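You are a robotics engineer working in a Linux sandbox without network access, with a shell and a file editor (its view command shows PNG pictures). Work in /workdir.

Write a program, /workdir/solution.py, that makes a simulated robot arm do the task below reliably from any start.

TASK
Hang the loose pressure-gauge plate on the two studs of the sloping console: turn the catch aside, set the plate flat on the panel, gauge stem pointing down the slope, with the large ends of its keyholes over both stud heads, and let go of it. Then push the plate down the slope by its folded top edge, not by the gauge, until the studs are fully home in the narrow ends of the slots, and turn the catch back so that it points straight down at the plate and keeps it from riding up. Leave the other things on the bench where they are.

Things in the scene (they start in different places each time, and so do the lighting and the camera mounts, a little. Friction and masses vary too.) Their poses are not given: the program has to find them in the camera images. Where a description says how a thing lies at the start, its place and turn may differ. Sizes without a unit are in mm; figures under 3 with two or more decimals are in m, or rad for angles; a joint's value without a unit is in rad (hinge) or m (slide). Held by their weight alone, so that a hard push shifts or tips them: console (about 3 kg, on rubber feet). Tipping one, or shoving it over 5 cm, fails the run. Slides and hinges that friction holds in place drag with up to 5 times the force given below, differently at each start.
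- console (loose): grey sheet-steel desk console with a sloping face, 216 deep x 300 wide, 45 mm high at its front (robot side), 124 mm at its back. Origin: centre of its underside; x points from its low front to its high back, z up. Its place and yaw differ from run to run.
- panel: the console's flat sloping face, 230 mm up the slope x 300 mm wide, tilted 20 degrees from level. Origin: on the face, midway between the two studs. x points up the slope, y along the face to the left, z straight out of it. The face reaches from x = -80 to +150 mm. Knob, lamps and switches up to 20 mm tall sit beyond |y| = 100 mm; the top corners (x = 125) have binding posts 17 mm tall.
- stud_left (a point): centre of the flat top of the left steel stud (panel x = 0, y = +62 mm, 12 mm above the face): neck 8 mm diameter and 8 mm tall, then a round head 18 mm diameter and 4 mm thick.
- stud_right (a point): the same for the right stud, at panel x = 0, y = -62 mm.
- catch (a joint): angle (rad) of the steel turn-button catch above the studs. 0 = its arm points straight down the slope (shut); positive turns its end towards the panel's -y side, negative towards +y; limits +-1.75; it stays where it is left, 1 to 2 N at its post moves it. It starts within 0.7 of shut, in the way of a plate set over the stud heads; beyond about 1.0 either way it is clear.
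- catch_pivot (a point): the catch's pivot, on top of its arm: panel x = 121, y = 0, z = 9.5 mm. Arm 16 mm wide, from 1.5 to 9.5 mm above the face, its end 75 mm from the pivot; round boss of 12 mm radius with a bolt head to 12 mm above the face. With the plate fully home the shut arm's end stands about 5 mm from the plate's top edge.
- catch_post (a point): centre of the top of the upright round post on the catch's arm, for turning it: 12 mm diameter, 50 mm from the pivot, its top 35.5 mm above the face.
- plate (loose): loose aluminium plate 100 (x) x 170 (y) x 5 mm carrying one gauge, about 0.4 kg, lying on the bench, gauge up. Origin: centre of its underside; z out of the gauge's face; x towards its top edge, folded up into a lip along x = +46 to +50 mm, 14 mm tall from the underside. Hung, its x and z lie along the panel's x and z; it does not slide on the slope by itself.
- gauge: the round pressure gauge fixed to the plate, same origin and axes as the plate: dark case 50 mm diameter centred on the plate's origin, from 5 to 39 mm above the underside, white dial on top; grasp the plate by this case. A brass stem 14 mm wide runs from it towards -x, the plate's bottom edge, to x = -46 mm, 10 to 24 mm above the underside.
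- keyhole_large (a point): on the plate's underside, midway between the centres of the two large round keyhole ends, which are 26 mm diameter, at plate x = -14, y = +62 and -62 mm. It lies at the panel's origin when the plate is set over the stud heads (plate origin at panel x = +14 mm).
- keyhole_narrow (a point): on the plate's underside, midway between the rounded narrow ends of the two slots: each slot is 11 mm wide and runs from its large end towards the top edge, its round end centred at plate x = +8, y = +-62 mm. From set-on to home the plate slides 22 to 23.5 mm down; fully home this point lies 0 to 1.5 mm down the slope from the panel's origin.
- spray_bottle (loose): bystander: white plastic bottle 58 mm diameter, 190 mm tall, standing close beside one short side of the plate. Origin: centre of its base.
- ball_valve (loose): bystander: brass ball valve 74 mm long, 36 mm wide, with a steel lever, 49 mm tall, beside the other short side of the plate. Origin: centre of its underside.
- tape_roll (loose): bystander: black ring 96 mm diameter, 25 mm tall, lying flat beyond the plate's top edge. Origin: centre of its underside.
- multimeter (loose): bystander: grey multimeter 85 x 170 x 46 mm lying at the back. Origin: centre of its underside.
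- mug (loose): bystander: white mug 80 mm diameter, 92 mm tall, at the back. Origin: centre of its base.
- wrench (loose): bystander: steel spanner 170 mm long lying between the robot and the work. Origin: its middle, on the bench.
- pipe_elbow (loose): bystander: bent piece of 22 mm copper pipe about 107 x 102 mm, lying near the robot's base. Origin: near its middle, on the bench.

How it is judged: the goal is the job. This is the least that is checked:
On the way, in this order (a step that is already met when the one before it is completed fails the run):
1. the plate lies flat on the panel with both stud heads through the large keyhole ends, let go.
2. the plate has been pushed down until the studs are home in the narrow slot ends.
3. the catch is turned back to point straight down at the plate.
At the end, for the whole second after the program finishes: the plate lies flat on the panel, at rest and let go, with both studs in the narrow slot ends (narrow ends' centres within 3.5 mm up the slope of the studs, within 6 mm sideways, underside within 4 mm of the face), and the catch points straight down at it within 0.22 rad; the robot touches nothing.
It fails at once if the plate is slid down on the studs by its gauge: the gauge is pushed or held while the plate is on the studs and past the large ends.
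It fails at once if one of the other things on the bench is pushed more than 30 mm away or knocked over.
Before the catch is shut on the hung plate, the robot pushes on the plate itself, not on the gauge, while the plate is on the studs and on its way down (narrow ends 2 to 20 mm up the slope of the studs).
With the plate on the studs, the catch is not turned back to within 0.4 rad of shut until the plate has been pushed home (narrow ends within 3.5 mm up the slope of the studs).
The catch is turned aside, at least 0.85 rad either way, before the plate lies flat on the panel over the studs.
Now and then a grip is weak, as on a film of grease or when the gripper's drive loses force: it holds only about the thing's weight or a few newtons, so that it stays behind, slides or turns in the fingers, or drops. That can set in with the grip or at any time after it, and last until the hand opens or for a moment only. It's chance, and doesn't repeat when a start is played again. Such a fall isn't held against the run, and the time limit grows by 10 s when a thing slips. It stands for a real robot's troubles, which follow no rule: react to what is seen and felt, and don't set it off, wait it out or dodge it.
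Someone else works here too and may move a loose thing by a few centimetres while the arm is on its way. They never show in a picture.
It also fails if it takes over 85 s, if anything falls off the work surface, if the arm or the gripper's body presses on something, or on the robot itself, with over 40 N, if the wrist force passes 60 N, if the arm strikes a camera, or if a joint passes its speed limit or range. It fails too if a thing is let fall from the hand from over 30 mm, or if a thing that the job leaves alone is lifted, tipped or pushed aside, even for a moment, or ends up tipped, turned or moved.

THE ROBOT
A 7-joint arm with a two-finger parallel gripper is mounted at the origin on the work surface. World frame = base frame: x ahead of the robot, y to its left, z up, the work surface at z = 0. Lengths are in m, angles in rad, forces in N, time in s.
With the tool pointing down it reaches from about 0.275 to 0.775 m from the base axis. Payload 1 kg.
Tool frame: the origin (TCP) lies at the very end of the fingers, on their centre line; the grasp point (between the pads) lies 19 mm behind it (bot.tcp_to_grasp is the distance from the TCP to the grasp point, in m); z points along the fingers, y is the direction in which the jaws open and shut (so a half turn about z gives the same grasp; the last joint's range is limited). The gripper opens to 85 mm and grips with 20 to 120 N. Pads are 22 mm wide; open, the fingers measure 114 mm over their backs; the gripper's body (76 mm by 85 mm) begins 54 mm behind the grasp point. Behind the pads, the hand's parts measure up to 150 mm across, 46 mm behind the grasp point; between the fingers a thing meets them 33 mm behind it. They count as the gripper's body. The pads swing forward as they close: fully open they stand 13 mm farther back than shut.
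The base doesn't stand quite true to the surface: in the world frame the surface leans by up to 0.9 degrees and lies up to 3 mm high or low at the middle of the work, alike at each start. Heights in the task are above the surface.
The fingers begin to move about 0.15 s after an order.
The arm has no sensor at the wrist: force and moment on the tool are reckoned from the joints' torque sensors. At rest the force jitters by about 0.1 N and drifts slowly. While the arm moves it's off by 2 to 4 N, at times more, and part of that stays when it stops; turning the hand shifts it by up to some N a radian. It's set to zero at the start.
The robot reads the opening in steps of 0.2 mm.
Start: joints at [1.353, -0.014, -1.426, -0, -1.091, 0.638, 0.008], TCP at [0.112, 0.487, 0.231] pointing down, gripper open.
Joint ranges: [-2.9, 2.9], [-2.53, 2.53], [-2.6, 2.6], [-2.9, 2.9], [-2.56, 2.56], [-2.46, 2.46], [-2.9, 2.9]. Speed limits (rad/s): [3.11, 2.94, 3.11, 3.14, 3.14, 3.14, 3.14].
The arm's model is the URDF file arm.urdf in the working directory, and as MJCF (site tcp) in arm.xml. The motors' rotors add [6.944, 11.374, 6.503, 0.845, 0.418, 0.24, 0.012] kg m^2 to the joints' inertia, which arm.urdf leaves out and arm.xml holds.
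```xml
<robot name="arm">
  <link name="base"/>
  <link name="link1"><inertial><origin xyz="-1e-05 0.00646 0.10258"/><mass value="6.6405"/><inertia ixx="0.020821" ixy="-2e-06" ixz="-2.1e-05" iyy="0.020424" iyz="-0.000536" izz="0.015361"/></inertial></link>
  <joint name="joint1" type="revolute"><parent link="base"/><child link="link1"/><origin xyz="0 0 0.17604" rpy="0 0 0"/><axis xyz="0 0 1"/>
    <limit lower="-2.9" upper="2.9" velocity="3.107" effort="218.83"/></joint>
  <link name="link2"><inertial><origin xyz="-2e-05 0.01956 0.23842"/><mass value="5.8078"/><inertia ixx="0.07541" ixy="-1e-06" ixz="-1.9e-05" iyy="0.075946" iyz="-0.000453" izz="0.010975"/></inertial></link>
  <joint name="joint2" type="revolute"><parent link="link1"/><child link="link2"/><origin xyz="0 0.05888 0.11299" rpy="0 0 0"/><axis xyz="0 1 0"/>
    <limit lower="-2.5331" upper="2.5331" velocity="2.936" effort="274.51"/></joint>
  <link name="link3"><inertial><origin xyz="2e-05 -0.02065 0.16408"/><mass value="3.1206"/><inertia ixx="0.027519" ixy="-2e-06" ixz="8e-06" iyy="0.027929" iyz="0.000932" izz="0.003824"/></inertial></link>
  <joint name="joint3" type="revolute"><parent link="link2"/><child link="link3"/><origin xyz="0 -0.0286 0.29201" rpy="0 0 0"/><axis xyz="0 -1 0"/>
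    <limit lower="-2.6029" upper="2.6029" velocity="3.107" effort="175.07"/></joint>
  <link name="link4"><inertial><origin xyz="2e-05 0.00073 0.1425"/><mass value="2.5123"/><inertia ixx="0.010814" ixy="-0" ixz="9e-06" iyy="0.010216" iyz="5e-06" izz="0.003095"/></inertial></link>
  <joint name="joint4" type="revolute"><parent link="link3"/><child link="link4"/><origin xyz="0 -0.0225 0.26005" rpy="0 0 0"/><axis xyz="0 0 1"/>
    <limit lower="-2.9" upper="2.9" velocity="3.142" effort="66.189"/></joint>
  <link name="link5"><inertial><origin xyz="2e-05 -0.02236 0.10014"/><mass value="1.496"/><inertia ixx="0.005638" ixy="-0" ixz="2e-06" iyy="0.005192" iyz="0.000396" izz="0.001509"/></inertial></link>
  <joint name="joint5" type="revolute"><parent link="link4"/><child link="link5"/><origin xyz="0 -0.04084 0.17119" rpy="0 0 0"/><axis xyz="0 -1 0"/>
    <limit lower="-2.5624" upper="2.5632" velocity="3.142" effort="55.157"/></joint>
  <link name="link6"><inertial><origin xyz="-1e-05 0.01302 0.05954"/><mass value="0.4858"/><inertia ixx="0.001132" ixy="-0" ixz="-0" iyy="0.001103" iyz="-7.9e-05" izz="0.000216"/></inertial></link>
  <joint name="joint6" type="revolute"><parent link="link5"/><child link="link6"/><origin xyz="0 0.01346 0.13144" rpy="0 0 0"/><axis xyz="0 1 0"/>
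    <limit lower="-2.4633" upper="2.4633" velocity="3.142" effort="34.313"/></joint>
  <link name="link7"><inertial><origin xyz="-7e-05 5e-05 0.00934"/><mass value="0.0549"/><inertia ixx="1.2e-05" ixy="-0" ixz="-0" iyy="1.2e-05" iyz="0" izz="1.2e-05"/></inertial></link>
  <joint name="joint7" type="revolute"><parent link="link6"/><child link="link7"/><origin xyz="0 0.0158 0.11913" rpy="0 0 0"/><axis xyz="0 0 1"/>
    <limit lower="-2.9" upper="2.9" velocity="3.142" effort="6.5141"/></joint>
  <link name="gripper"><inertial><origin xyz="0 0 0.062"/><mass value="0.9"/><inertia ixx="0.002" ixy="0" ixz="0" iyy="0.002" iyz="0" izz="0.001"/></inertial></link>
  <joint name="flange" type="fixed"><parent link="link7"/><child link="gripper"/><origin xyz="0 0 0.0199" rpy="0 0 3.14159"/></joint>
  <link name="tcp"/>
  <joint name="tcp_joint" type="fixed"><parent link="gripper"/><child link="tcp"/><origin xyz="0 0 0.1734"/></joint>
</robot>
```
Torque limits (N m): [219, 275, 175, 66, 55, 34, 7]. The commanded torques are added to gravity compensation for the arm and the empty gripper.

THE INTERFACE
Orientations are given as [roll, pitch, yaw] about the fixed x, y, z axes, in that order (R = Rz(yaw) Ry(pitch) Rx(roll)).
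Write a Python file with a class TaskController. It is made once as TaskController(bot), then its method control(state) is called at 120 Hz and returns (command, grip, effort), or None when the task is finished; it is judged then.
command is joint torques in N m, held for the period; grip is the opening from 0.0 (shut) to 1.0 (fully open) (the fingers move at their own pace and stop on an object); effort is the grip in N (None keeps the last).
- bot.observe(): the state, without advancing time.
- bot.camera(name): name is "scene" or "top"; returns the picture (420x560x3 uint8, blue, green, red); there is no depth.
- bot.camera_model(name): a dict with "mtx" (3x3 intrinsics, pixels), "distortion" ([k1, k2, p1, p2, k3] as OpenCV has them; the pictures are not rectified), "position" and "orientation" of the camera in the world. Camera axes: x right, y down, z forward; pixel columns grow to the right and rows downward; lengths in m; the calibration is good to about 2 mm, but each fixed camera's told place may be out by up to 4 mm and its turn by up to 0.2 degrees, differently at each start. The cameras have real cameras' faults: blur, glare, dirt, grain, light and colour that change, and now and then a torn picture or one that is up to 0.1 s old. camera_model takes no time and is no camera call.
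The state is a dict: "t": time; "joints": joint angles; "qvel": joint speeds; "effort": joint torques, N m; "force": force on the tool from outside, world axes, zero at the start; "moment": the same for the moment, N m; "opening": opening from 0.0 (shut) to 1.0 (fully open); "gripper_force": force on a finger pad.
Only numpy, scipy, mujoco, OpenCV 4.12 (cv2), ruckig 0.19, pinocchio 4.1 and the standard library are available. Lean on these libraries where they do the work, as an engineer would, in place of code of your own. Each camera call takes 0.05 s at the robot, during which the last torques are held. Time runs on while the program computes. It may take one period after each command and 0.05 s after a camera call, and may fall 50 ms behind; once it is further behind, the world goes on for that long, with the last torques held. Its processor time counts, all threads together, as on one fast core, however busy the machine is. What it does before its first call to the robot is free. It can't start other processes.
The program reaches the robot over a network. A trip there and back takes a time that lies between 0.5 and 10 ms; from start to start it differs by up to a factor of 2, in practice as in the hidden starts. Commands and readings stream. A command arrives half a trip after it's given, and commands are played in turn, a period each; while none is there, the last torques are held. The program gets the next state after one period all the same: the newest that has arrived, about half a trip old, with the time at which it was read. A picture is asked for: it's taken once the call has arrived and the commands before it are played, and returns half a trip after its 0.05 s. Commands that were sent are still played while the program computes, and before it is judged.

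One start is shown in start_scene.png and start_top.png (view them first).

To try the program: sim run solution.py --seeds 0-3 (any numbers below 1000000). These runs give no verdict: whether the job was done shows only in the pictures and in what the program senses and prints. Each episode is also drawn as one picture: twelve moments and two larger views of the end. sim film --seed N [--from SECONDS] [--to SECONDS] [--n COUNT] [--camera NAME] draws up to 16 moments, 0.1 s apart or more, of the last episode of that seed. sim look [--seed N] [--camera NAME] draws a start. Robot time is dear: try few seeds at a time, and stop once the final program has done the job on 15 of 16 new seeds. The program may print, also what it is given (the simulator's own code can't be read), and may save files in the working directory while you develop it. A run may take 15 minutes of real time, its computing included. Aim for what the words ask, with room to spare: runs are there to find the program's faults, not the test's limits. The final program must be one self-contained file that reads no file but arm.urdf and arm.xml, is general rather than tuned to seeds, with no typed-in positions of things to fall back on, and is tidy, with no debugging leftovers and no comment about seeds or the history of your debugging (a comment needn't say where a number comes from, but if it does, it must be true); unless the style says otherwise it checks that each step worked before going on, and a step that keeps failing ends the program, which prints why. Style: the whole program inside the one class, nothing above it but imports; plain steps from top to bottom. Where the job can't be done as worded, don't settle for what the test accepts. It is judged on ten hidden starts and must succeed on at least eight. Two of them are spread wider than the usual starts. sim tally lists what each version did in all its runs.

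```bash
cd /workdir; ls -la; cat arm.xml; sim --help; nproc
```

View /workdir/start_scene.png

View /workdir/start_top.png

```text
total 720
drwxr-xr-x  3 agent agent   4096 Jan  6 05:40 .
drwxr-xr-x 23 root  root    4096 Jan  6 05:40 ..
-rw-r--r--  1 agent agent   3490 Jan  1  1970 arm.urdf
-rw-r--r--  1 agent agent   2422 Jan  1  1970 arm.xml
drwxr-xr-x  2 agent agent   4096 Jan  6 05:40 pics
-rw-r--r--  1 agent agent 352543 Jan  1  1970 start_scene.png
-rw-r--r--  1 agent agent 359872 Jan  1  1970 start_top.png
<mujoco model="arm">
  <compiler angle="radian" eulerseq="XYZ"/>
  <worldbody>
    <body name="link1" pos="0 0 0.17604" euler="0 0 0">
      <joint name="joint1" axis="0 0 1" range="-2.9 2.9" armature="6.94"/>
      <inertial pos="-1e-05 0.00646 0.10258" mass="6.6405" fullinertia="0.020821 0.020424 0.015361 -2e-06 -2.1e-05 -0.000536"/>
      <body name="link2" pos="0 0.05888 0.11299" euler="0 0 0">
        <joint name="joint2" axis="0 1 0" range="-2.5331 2.5331" armature="11.4"/>
        <inertial pos="-2e-05 0.01956 0.23842" mass="5.8078" fullinertia="0.07541 0.075946 0.010975 -1e-06 -1.9e-05 -0.000453"/>
        <body name="link3" pos="0 -0.0286 0.29201" euler="0 0 0">
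          <joint name="joint3" axis="0 -1 0" range="-2.6029 2.6029" armature="6.5"/>
          <inertial pos="2e-05 -0.02065 0.16408" mass="3.1206" fullinertia="0.027519 0.027929 0.003824 -2e-06 8e-06 0.000932"/>
          <body name="link4" pos="0 -0.0225 0.26005" euler="0 0 0">
            <joint name="joint4" axis="0 0 1" range="-2.9 2.9" armature="0.845"/>
            <inertial pos="2e-05 0.00073 0.1425" mass="2.5123" fullinertia="0.010814 0.010216 0.003095 -0 9e-06 5e-06"/>
            <body name="link5" pos="0 -0.04084 0.17119" euler="0 0 0">
              <joint name="joint5" axis="0 -1 0" range="-2.5624 2.5632" armature="0.418"/>
              <inertial pos="2e-05 -0.02236 0.10014" mass="1.496" fullinertia="0.005638 0.005192 0.001509 -0 2e-06 0.000396"/>
              <body name="link6" pos="0 0.01346 0.13144" euler="0 0 0">
                <joint name="joint6" axis="0 1 0" range="-2.4633 2.4633" armature="0.24"/>
                <inertial pos="-1e-05 0.01302 0.05954" mass="0.4858" fullinertia="0.001132 0.001103 0.000216 -0 -0 -7.9e-05"/>
                <body name="link7" pos="0 0.0158 0.11913" euler="0 0 0">
                  <joint name="joint7" axis="0 0 1" range="-2.9 2.9" armature="0.0121"/>
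                  <inertial pos="-7e-05 5e-05 0.00934" mass="0.0549" fullinertia="1.2e-05 1.2e-05 1.2e-05 -0 -0 0"/>
                  <body name="gripper" pos="0 0 0.0199" euler="0 0 3.14159">
                    <inertial pos="0 0 0.062" mass="0.9" diaginertia="0.002 0.002 0.001"/>
                    <site name="tcp" pos="0 0 0.1734"/>
                  </body>
                </body>
              </body>
            </body>
          </body>
        </body>
      </body>
    </body>
  </worldbody>
</mujoco>usage: sim [-h] {run,look,film,tally} ...

positional arguments:
  {run,look,film,tally}

options:
  -h, --help            show this help message and exit
4
```

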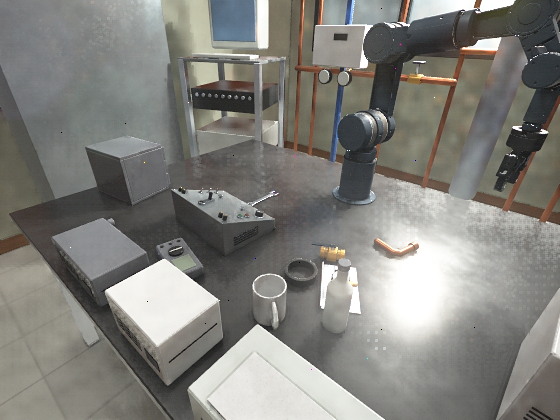

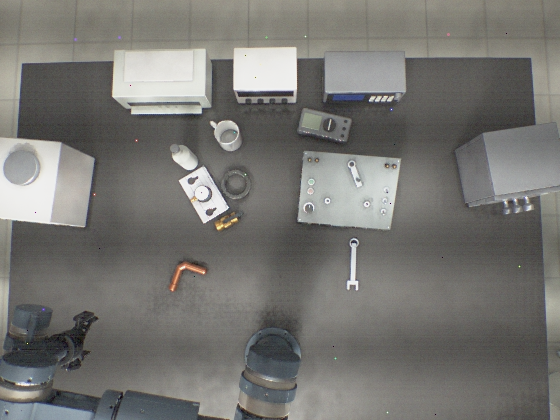

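```bash
cd /workdir; for c in run look film tally; do sim $c --help; done; ls pics; which python python3; python3 -c "import cv2,mujoco,pinocchio,ruckig,scipy;print(mujoco.__version__,scipy.__version__)"; python3 -c "import matplotlib"; sim tally
```

```text
usage: sim run [-h] [--seeds SEEDS] [--film] program

positional arguments:
  program

options:
  -h, --help     show this help message and exit
  --seeds SEEDS
  --film
usage: sim look [-h] [--seed SEED] [--camera CAMERA]

options:
  -h, --help       show this help message and exit
  --seed SEED
  --camera CAMERA
usage: sim film [-h] [--seed SEED] [--from START] [--to STOP] [--n N]
                [--camera CAMERA]

options:
  -h, --help       show this help message and exit
  --seed SEED
  --from START
  --to STOP
  --n N
  --camera CAMERA
usage: sim tally [-h] [program]

positional arguments:
  program

options:
  -h, --help  show this help message and exit
/bin/python
/bin/python3
3.10.0 1.16.1
no runs yet
Traceback (most recent call last):
  File "<string>", line 1, in <module>
    import matplotlib
ModuleNotFoundError: No module named 'matplotlib'
```

```bash
cd /workdir; mkdir -p data; cat > probe.py <<'E'
import numpy as np, pickle, time, os
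class TaskController:
    def __init__(s,bot):
        s.bot=bot
    def control(s,st):
        b=s.bot
        d={'st':st,'m':{n:b.camera_model(n) for n in('top','scene')},'im':{n:[b.camera(n) for i in range(5)] for n in('top','scene')}}
        key='%.5f'%d['m']['top']['position'][0]
        print(key,d['m'],st,b.tcp_to_grasp,b.observe())
        pickle.dump(d,open('data/p_%s.pkl'%key,'wb'))
        return None
E
time sim run probe.py --seeds 0-1; sim look --seed 1; ls pics data
```

```text
seed 0: ran (1.82 s)
  peaks (forces smoothed over 0.04 s; joint_speed as a share of its limit): {'wrist_N': 0.02, 'joint_speed': 0.0}
  printed:
    0.34579 {'top': {'mtx': array([[405.22416667,   0.        , 279.68083333],
           [  0.        , 405.04916667, 214.365     ],
           [  0.        ,   0.        ,   1.        ]]), 'distortion': array([-7.390e-03, -5.318e-02, -5.800e-04,  2.000e-05,  3.621e-02]), 'position': array([ 0.34578798, -0.02399373,  1.32955216]), 'orientation': array([-3.04007767, -0.01479079, -1.57672128])}, 'scene': {'mtx': array([[294.62222222,   0.        , 279.5       ],
           [  0.        , 294.62222222, 209.5       ],
           [  0.        ,   0.        ,   1.        ]]), 'distortion': array([ 0.003 , -0.0001,  0.    ,  0.    ,  0.    ]), 'position': array([1.07684193, 0.49909897, 0.61019962]), 'orientation': array([-2.13503912,  0.00302275,  2.27426495])}} {'t': 0.0, 'joints': array([ 1.35256899e+00, -1.37760852e-02, -1.42671382e+00,  6.66646438e-05,
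           -1.09149713e+00,  6.38323587e-01,  7.65759556e-03]), 'qvel': array([-2.87574505e-03, -1.19207108e-03, -2.37043498e-03, -9.31283042e-05,
            1.35147336e-03,  4.40441996e-03,  4.35993436e-04]), 'effort': array([ 2.24106428e-02, -2.79230656e+01,  2.89630448e+01, -1.05510075e+00,
            2.00631548e+00, -2.25718746e-02,  7.62702946e-03]), 'force': array([0., 0., 0.]), 'moment': array([-0.00237265, -0.00153472, -0.00356884]), 'gripper_force': 0.0, 'opening': 1.0} 0.0187 {'t': 0.5167, 'joints': array([ 1.35255904e+00, -1.37573084e-02, -1.42677709e+00,  4.93641653e-05,
           -1.09150248e+00,  6.38400157e-01,  7.59230593e-03]), 'qvel': array([-2.47145107e-03,  9.15020110e-04,  6.15171476e-05, -2.05830734e-03,
           -2.19070731e-04,  1.55784816e-03,  1.79219875e-03]), 'effort': array([ 1.76539730e-02, -2.80288361e+01,  2.90603375e+01, -1.04879103e+00,
            2.10328925e+00, -7.46573112e-02,  6.96377625e-03]), 'force': array([ 0.00259651, -0.18049432, -0.05254892]), 'moment': array([-0.02744811,  0.00614237,  0.00856696]), 'gripper_force': 0.0, 'opening': 1.0}
seed 1: ran (1.81 s)
  peaks (forces smoothed over 0.04 s; joint_speed as a share of its limit): {'wrist_N': 0.02, 'joint_speed': 0.0}
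  printed:
    0.33075 {'top': {'mtx': array([[405.22416667,   0.        , 279.68083333],
           [  0.        , 405.04916667, 214.365     ],
           [  0.        ,   0.        ,   1.        ]]), 'distortion': array([-7.390e-03, -5.318e-02, -5.800e-04,  2.000e-05,  3.621e-02]), 'position': array([ 0.33074956, -0.0138848 ,  1.35206704]), 'orientation': array([-3.03136539, -0.01093791, -1.59095299])}, 'scene': {'mtx': array([[294.62222222,   0.        , 279.5       ],
           [  0.        , 294.62222222, 209.5       ],
           [  0.        ,   0.        ,   1.        ]]), 'distortion': array([ 0.003 , -0.0001,  0.    ,  0.    ,  0.    ]), 'position': array([1.07877969, 0.47663246, 0.57402782]), 'orientation': array([-2.11652991,  0.00357883,  2.24167832])}} {'t': 0.0, 'joints': array([ 1.35260601e+00, -1.37421562e-02, -1.42676545e+00,  2.98131453e-05,
           -1.09148667e+00,  6.38421512e-01,  7.58441863e-03]), 'qvel': array([-0.002458  , -0.00013114,  0.0030799 ,  0.00237825,  0.00171007,
            0.00223598,  0.00125444]), 'effort': array([ 2.35216714e-02, -2.79147985e+01,  2.89670191e+01, -1.04525968e+00,
            2.01367972e+00, -1.93967259e-02,  7.49758878e-03]), 'force': array([0., 0., 0.]), 'moment': array([ 0.00352176, -0.00805763,  0.00238393]), 'gripper_force': 0.0, 'opening': 1.0} 0.0187 {'t': 0.5083, 'joints': array([ 1.35263451e+00, -1.37440663e-02, -1.42676110e+00,  1.08917046e-04,
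           -1.09151291e+00,  6.38360017e-01,  7.54978015e-03]), 'qvel': array([ 0.00091368,  0.0021611 ,  0.00146011, -0.00064576, -0.00010915,
            0.00202925, -0.00038768]), 'effort': array([ 1.74804120e-02, -2.79998301e+01,  2.90022189e+01, -1.07409949e+00,
            2.03661699e+00, -1.67584834e-02, -3.88489010e-03]), 'force': array([0.00720516, 0.07778657, 0.05406988]), 'moment': array([0.00390634, 0.00422655, 0.00207134]), 'gripper_force': 0.0, 'opening': 1.0}
2 run
picture: /workdir/pics/look_1.png
data:
p_0.33075.pkl
p_0.34579.pkl

pics:
look_1.png

real	0m6.660s
user	0m0.018s
sys	0m0.014s
```

```bash
cd /workdir; rm data/*; sed -i "s/print(key.*/print(key)/" probe.py; sim run probe.py --seeds 0-23 > probe.log; python3 - <<'E'
import re,os,pickle,cv2,numpy as np
t=open('probe.log').read()
for s,k in re.findall(r'seed (\d+):.*?printed:\s+([\d.]+)',t,re.S):
    os.rename(f'data/p_{k}.pkl',f'data/s{s}.pkl')
for cam,(x0,y0,x1,y1) in (('top',(130,90,450,300)),('scene',(110,140,430,350))):
  for h in range(2):
    ims=[]
    for s in range(12*h,12*h+12):
        d=pickle.load(open(f'data/s{s}.pkl','rb'))
        im=np.median(d['im'][cam],0).astype('uint8')[y0:y1,x0:x1]
        im=cv2.resize(im,None,fx=2,fy=2,interpolation=cv2.INTER_CUBIC); cv2.putText(im,str(s),(5,25),0,1,(0,0,255),2); ims.append(im)
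    cv2.imwrite(f'pics/m_{cam}{h}.png',np.vstack([np.hstack(ims[i:i+3]) for i in range(0,12,3)]))
E
ls data
```

View /workdir/pics/m_top0.png

View /workdir/pics/m_top1.png

View /workdir/pics/m_scene0.png

```text
s0.pkl
s1.pkl
s10.pkl
s11.pkl
s12.pkl
s13.pkl
s14.pkl
s15.pkl
s16.pkl
s17.pkl
s18.pkl
s19.pkl
s2.pkl
s20.pkl
s21.pkl
s22.pkl
s23.pkl
s3.pkl
s4.pkl
s5.pkl
s6.pkl
s7.pkl
s8.pkl
s9.pkl
```

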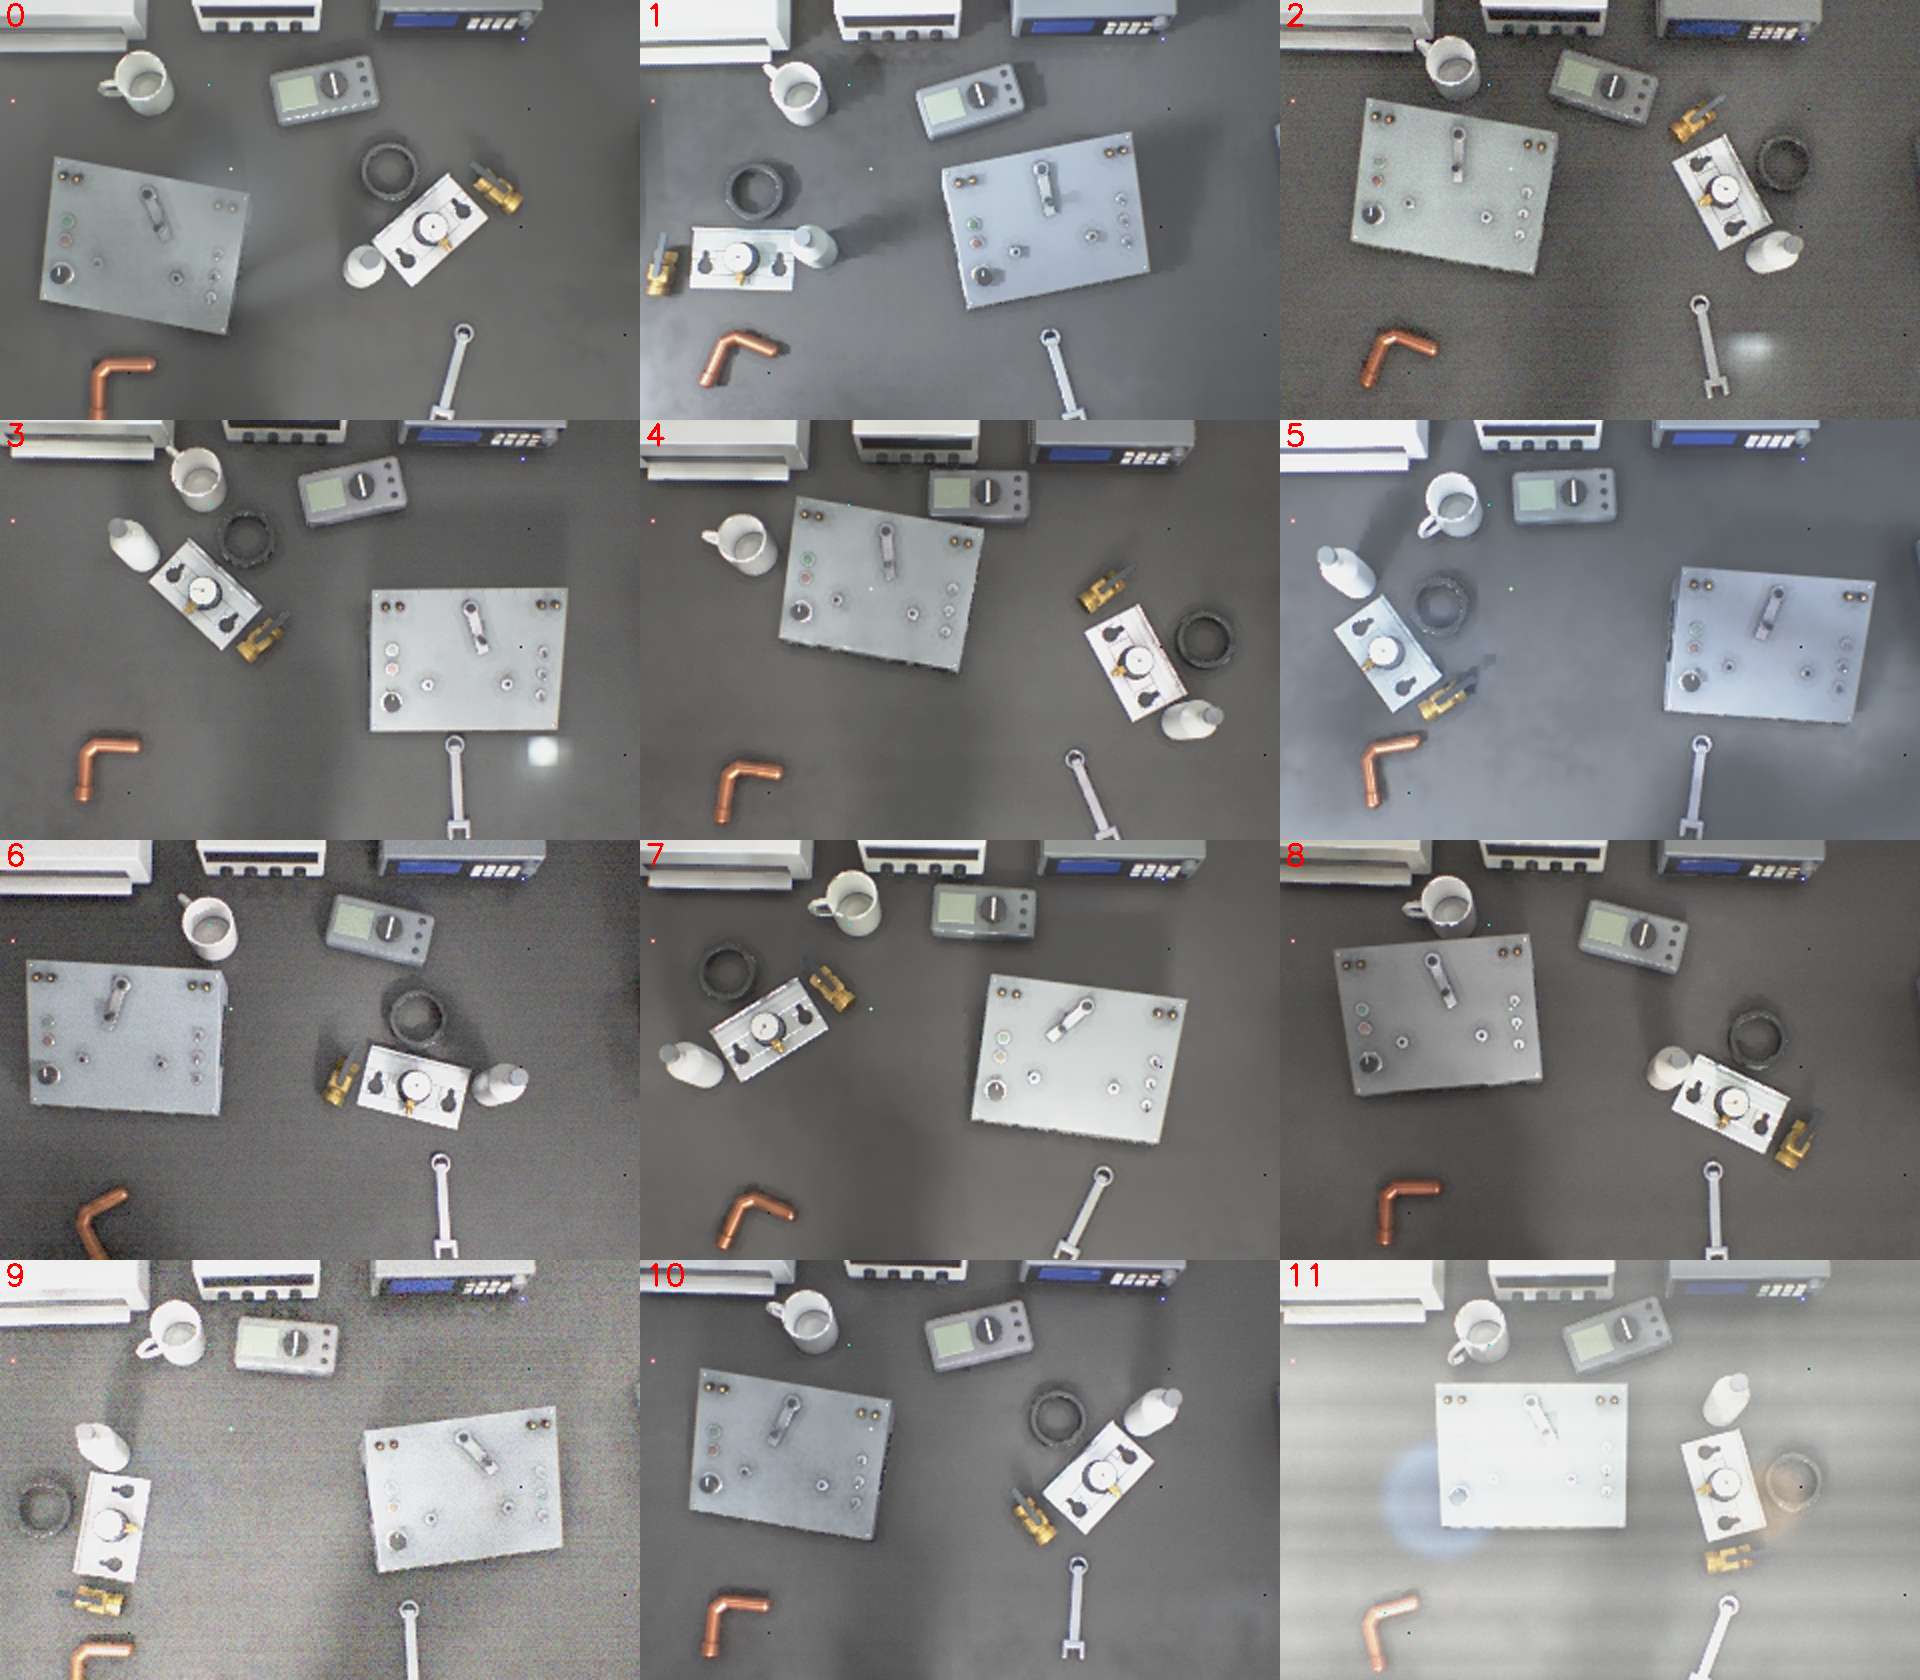

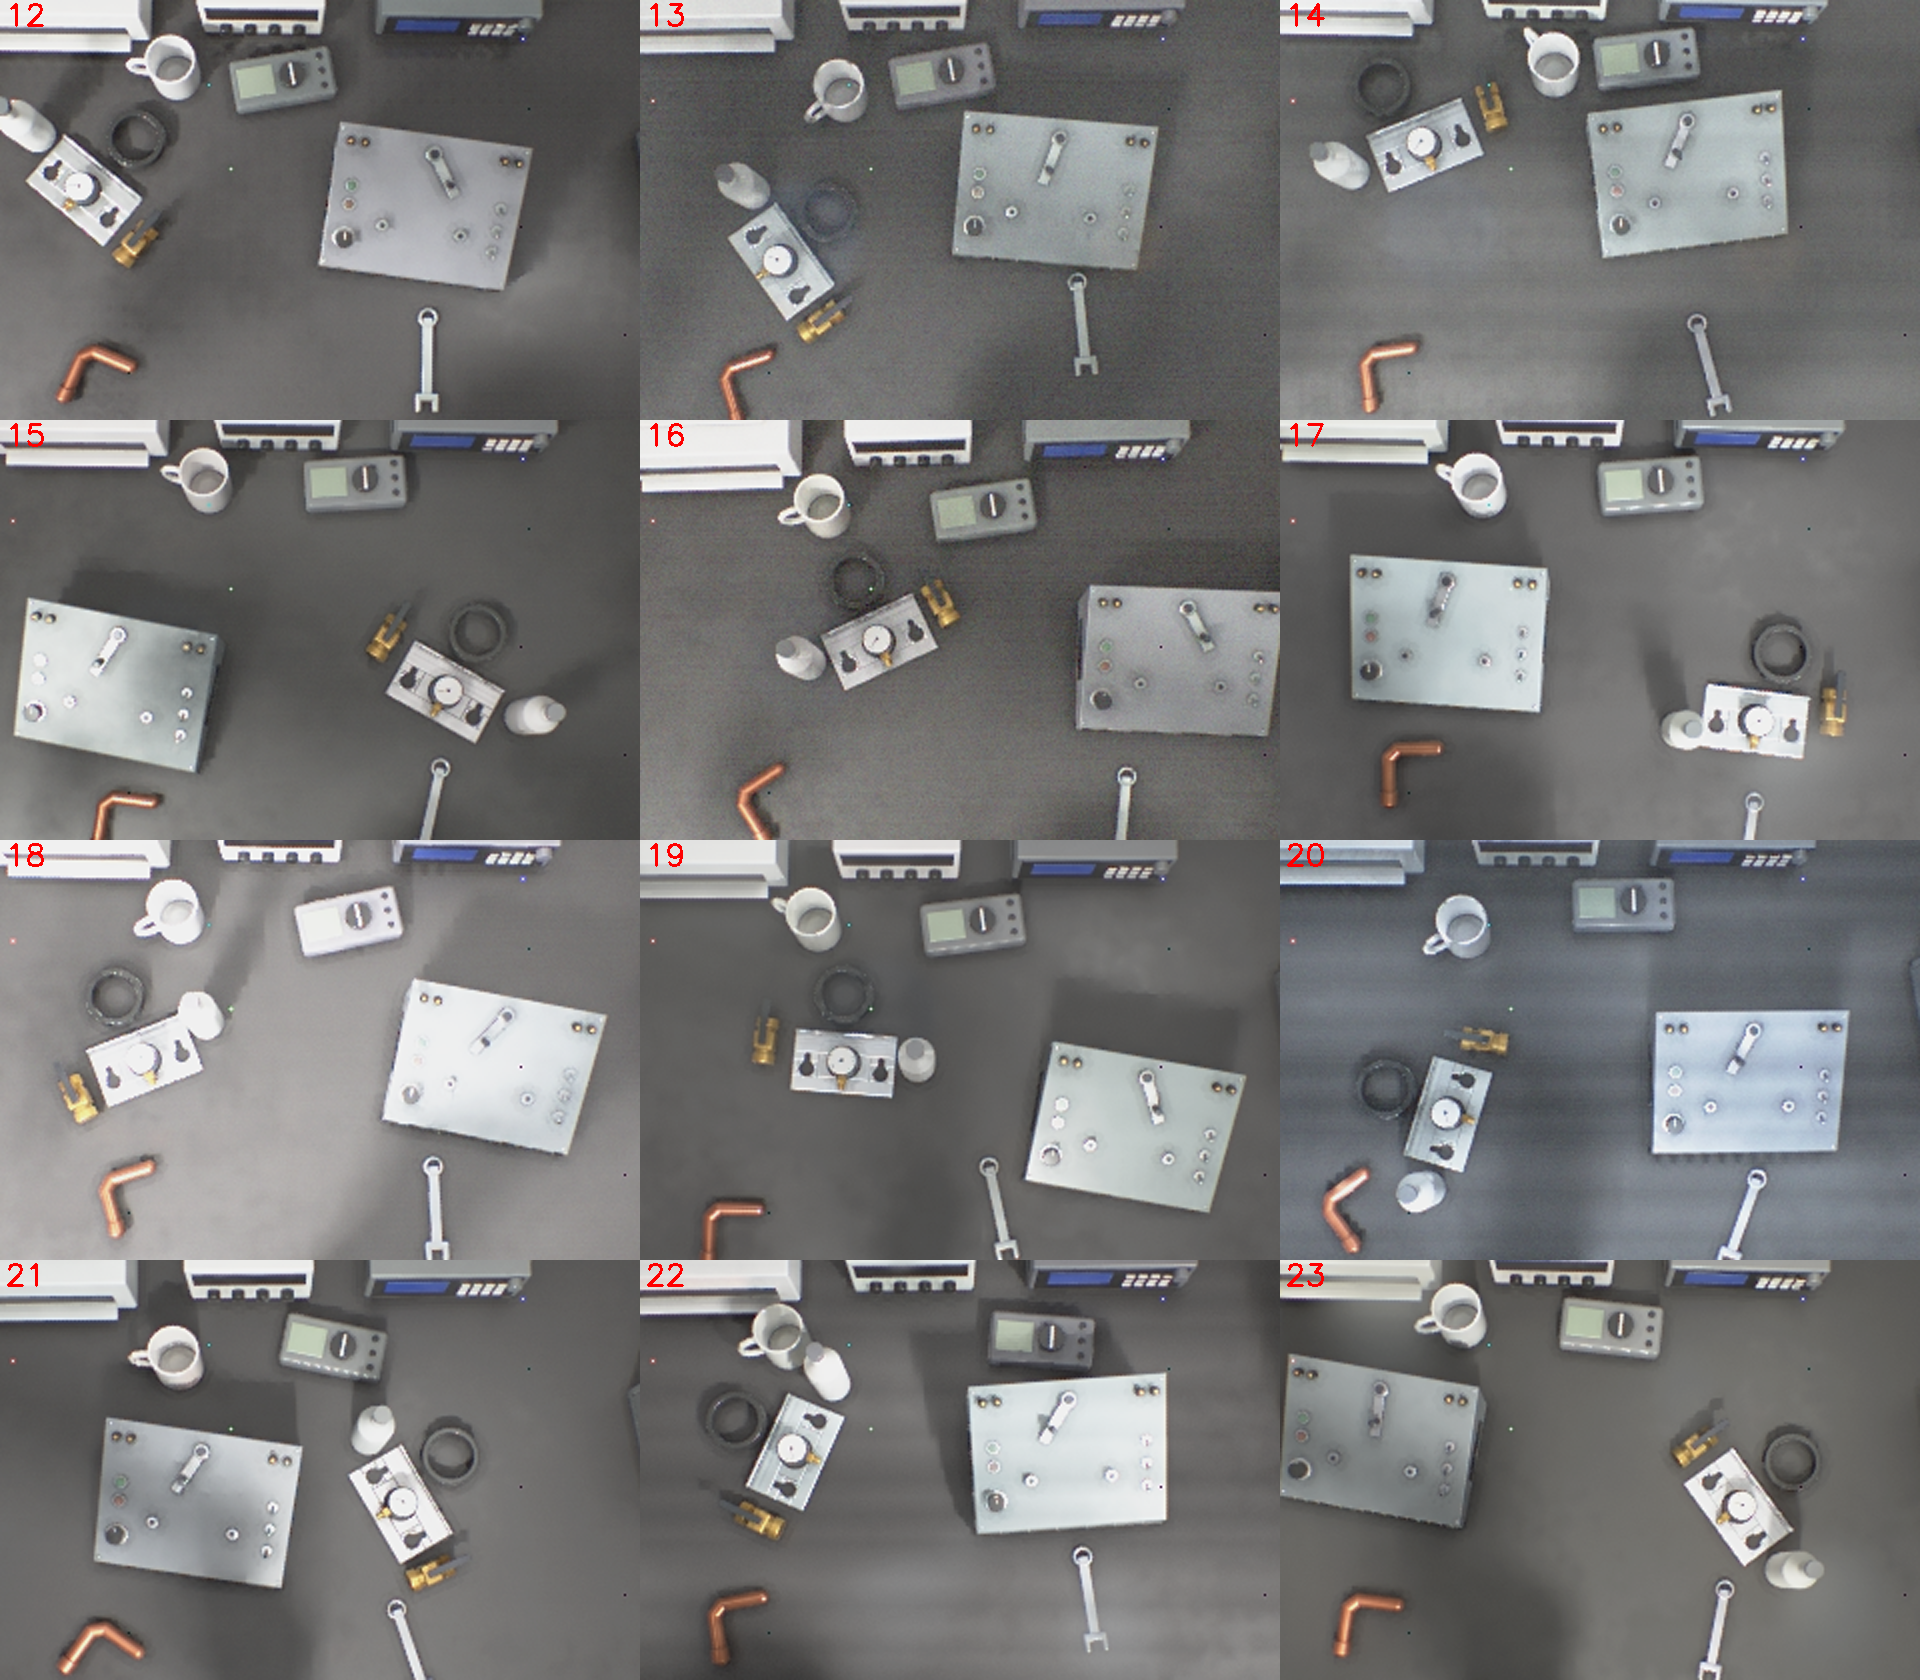

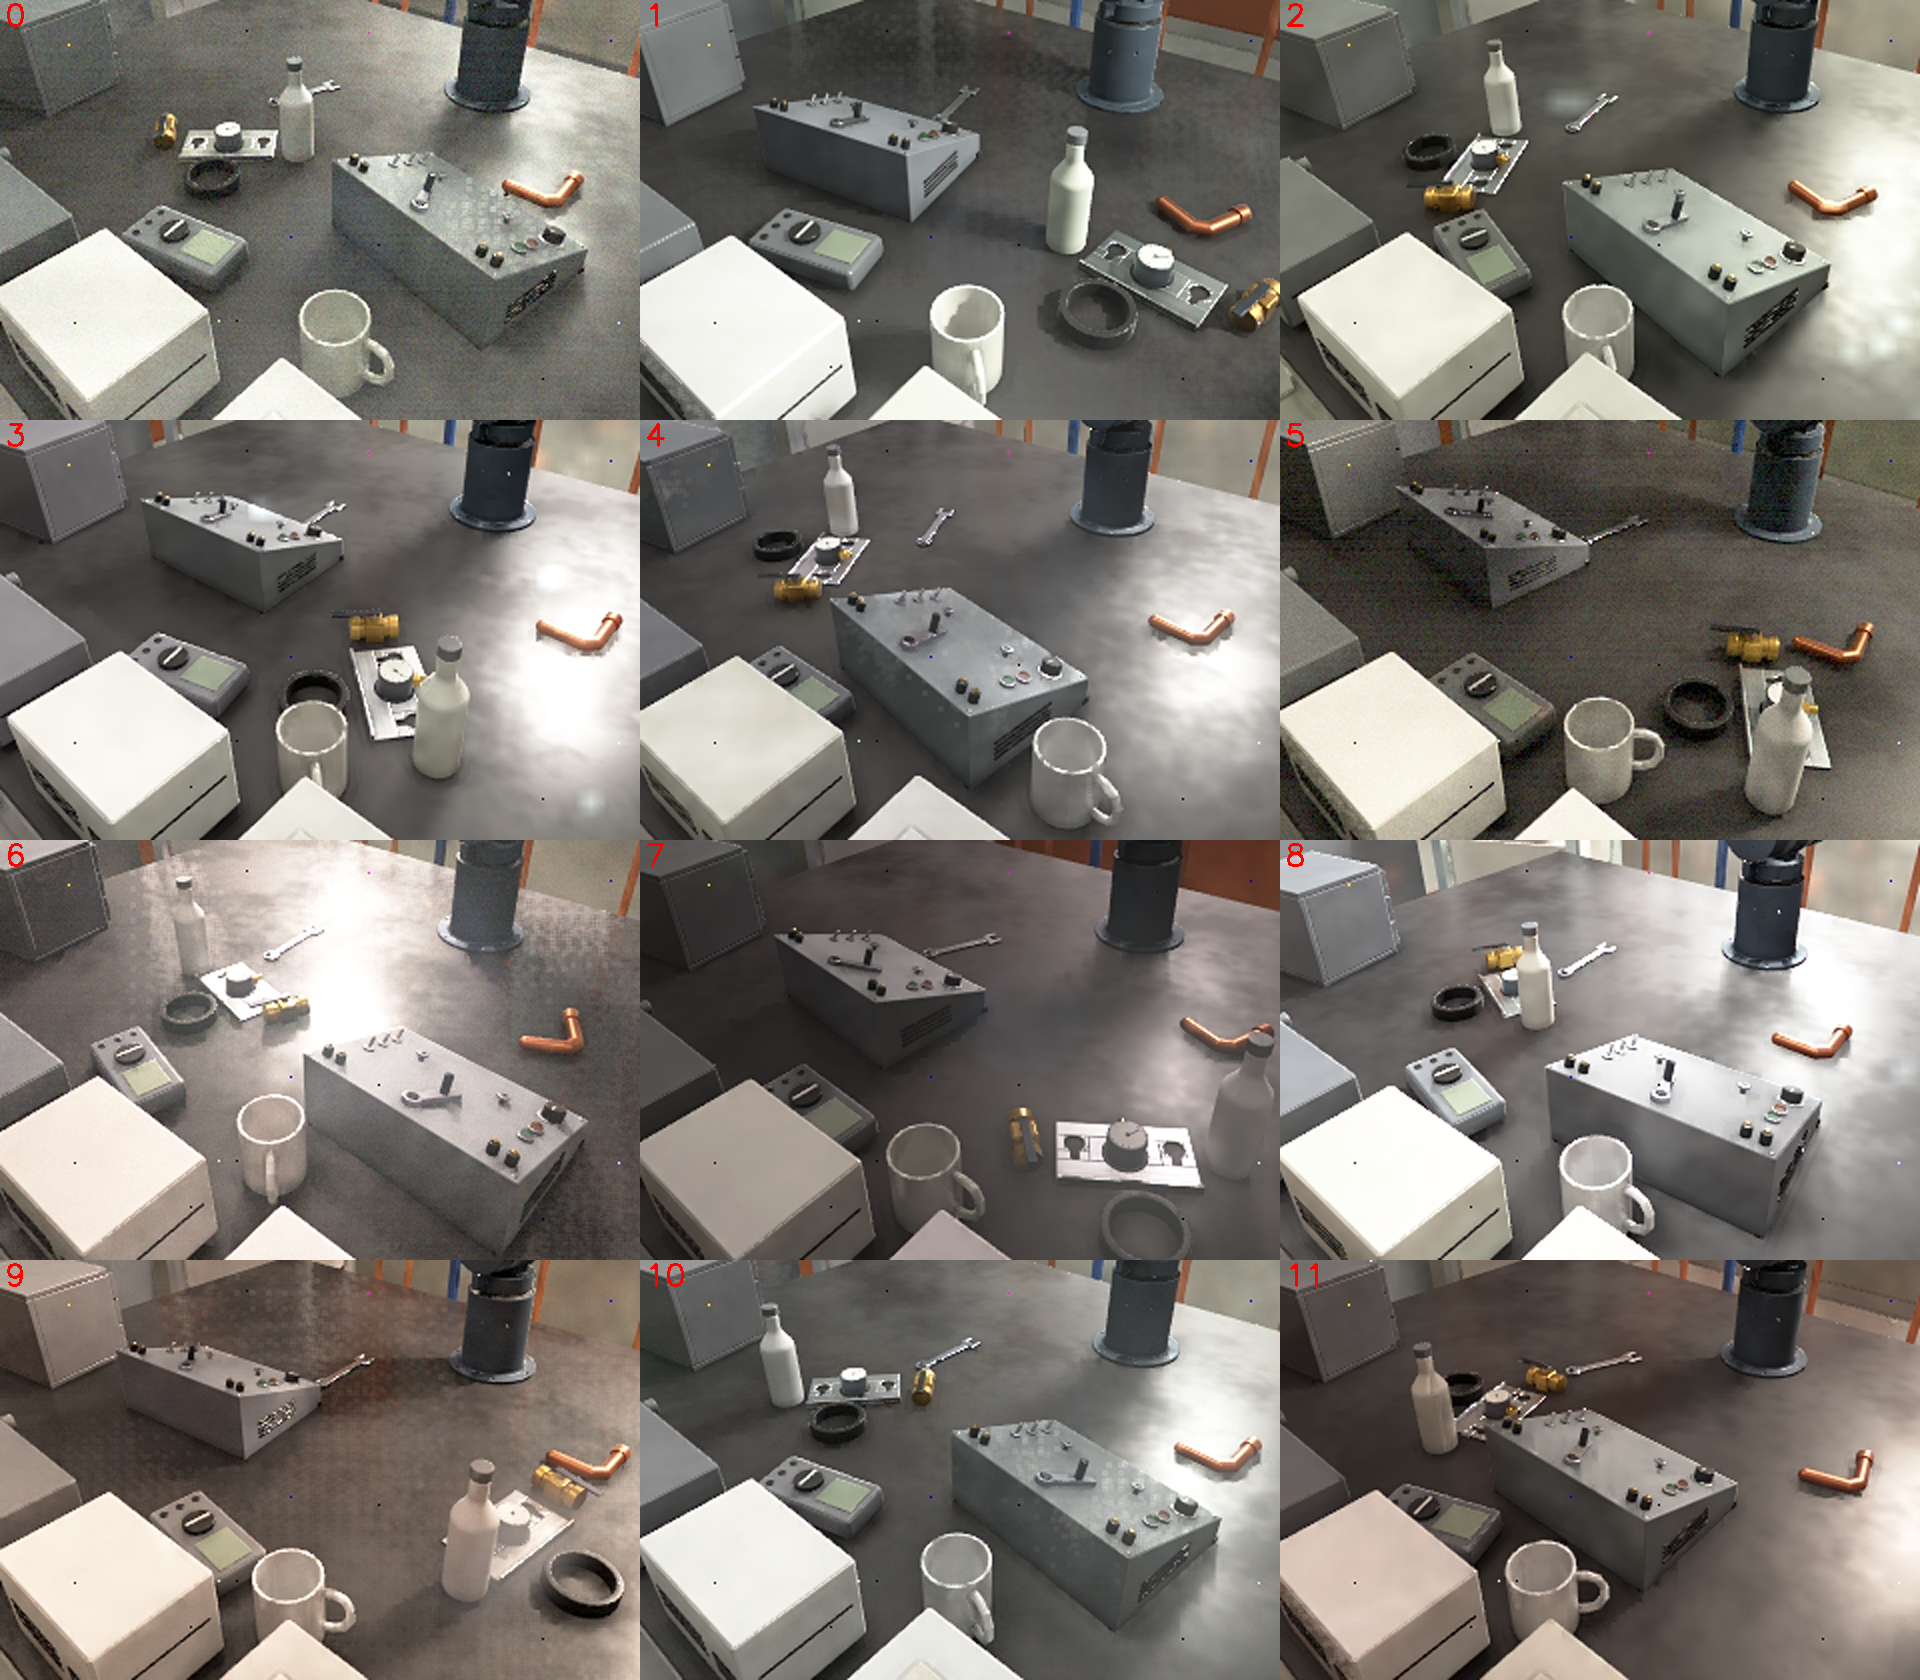

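```bash
cd /workdir; python3 - <<'E'
import pickle,cv2,numpy as np
def crop(s,cam,cx,cy,r):
    d=pickle.load(open(f'data/s{s}.pkl','rb'))
    im=np.mean(d['im'][cam],0).astype('uint8')[cy-r:cy+r,cx-r:cx+r]
    return cv2.resize(im,(600,600),interpolation=cv2.INTER_CUBIC)
a=[crop(6,'top',193,188,60),crop(11,'top',255,188,60),crop(8,'top',208,177,60),crop(19,'top',232,201,45),crop(17,'top',365,240,45),crop(7,'scene',355,295,50)]
cv2.imwrite('pics/z.png',np.vstack([np.hstack(a[:3]),np.hstack(a[3:])]))
for s in range(24):
    d=pickle.load(open(f'data/s{s}.pkl','rb'))
    for c in('top',):
        g=[cv2.cvtColor(i,6).astype('f4') for i in d['im'][c]]
        print(s,c,[round(float(i.mean())) for i in g],[round(float(np.std(i-g[0])),1) for i in g[1:]],[np.round(cv2.phaseCorrelate(g[0],i)[0],2).tolist() for i in g[1:]])
E
```

View /workdir/pics/z.png

```text
0 top [119, 119, 119, 119, 119] [1.3, 1.3, 1.3, 1.3] [[0.0, -0.0], [-0.0, 0.0], [-0.0, -0.0], [0.0, 0.0]]
1 top [135, 135, 135, 135, 135] [1.4, 1.4, 1.4, 1.4] [[0.01, 0.0], [0.0, 0.01], [0.0, -0.0], [0.01, 0.01]]
2 top [111, 112, 111, 112, 112] [13.4, 13.3, 13.1, 13.6] [[0.01, -0.0], [0.01, 0.0], [0.01, -0.02], [0.01, 0.0]]
3 top [118, 118, 118, 118, 117] [3.8, 3.8, 3.8, 3.8] [[-0.0, 0.0], [0.01, -0.01], [0.0, -0.01], [0.0, -0.0]]
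4 top [114, 115, 114, 114, 115] [5.3, 4.0, 2.3, 6.4] [[-0.01, -0.01], [-0.01, -0.0], [-0.01, -0.01], [-0.01, -0.01]]
5 top [142, 142, 142, 142, 142] [1.2, 1.2, 1.2, 1.2] [[0.0, 0.0], [0.0, 0.0], [0.0, -0.01], [0.0, -0.01]]
6 top [115, 115, 115, 115, 115] [12.2, 11.9, 11.6, 12.5] [[0.01, 0.0], [0.02, -0.0], [-0.0, -0.0], [0.02, 0.0]]
7 top [118, 118, 118, 118, 118] [1.5, 1.4, 1.3, 1.6] [[0.01, -0.0], [0.01, -0.0], [0.0, -0.0], [0.0, -0.0]]
8 top [98, 97, 99, 97, 99] [7.0, 5.5, 3.3, 8.5] [[-0.0, 0.01], [0.01, -0.0], [-0.0, -0.0], [0.0, -0.0]]
9 top [169, 169, 169, 169, 169] [19.7, 19.7, 19.8, 19.6] [[-0.01, 0.01], [-0.02, 0.03], [-0.01, 0.01], [-0.02, 0.01]]
10 top [124, 124, 124, 124, 124] [3.5, 3.5, 3.5, 3.5] [[-0.01, 0.01], [0.0, -0.0], [-0.0, -0.0], [0.0, 0.0]]
11 top [184, 184, 181, 185, 178] [24.5, 18.1, 8.7, 29.6] [[0.02, 0.01], [-0.0, 0.01], [0.01, -0.01], [-0.0, 0.01]]
12 top [115, 115, 115, 115, 115] [3.1, 3.1, 3.1, 3.1] [[-0.01, -0.01], [-0.0, -0.01], [-0.01, -0.01], [-0.01, -0.0]]
13 top [110, 110, 110, 110, 110] [9.9, 9.9, 9.9, 9.9] [[0.02, -0.01], [0.02, 0.02], [0.01, 0.01], [0.01, 0.0]]
14 top [128, 131, 127, 129, 129] [16.6, 12.2, 6.4, 20.0] [[0.03, -0.02], [0.02, 0.01], [0.01, -0.0], [0.02, -0.01]]
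15 top [114, 114, 114, 114, 114] [2.4, 2.3, 2.3, 2.3] [[-0.01, 0.0], [0.0, 0.0], [0.01, -0.0], [0.01, 0.0]]
16 top [123, 123, 123, 123, 123] [9.8, 9.7, 9.7, 9.8] [[0.01, 0.01], [0.01, 0.01], [0.01, 0.01], [-0.01, -0.0]]
17 top [125, 125, 126, 125, 126] [4.7, 3.6, 2.0, 5.7] [[-0.0, 0.0], [-0.0, 0.0], [0.0, 0.0], [0.0, 0.0]]
18 top [164, 164, 164, 164, 164] [3.1, 3.1, 3.1, 3.1] [[-0.0, -0.01], [0.01, -0.01], [-0.01, -0.01], [-0.01, -0.0]]
19 top [110, 110, 110, 110, 110] [1.4, 1.4, 1.4, 1.4] [[-0.01, 0.01], [-0.01, 0.0], [-0.01, 0.01], [-0.01, 0.0]]
20 top [123, 122, 120, 124, 117] [25.5, 18.9, 9.3, 30.5] [[-0.0, -0.01], [0.01, 0.0], [-0.01, -0.01], [-0.01, -0.0]]
21 top [113, 113, 113, 113, 113] [2.0, 1.8, 1.7, 2.1] [[0.0, 0.0], [0.0, 0.01], [-0.0, 0.0], [0.01, 0.0]]
22 top [123, 121, 120, 123, 118] [17.9, 13.1, 6.3, 21.6] [[-0.01, 0.01], [0.0, 0.01], [-0.0, 0.0], [-0.02, 0.02]]
23 top [111, 111, 111, 111, 111] [1.4, 1.4, 1.4, 1.4] [[0.0, -0.0], [-0.0, -0.0], [-0.0, 0.0], [0.01, -0.01]]
```

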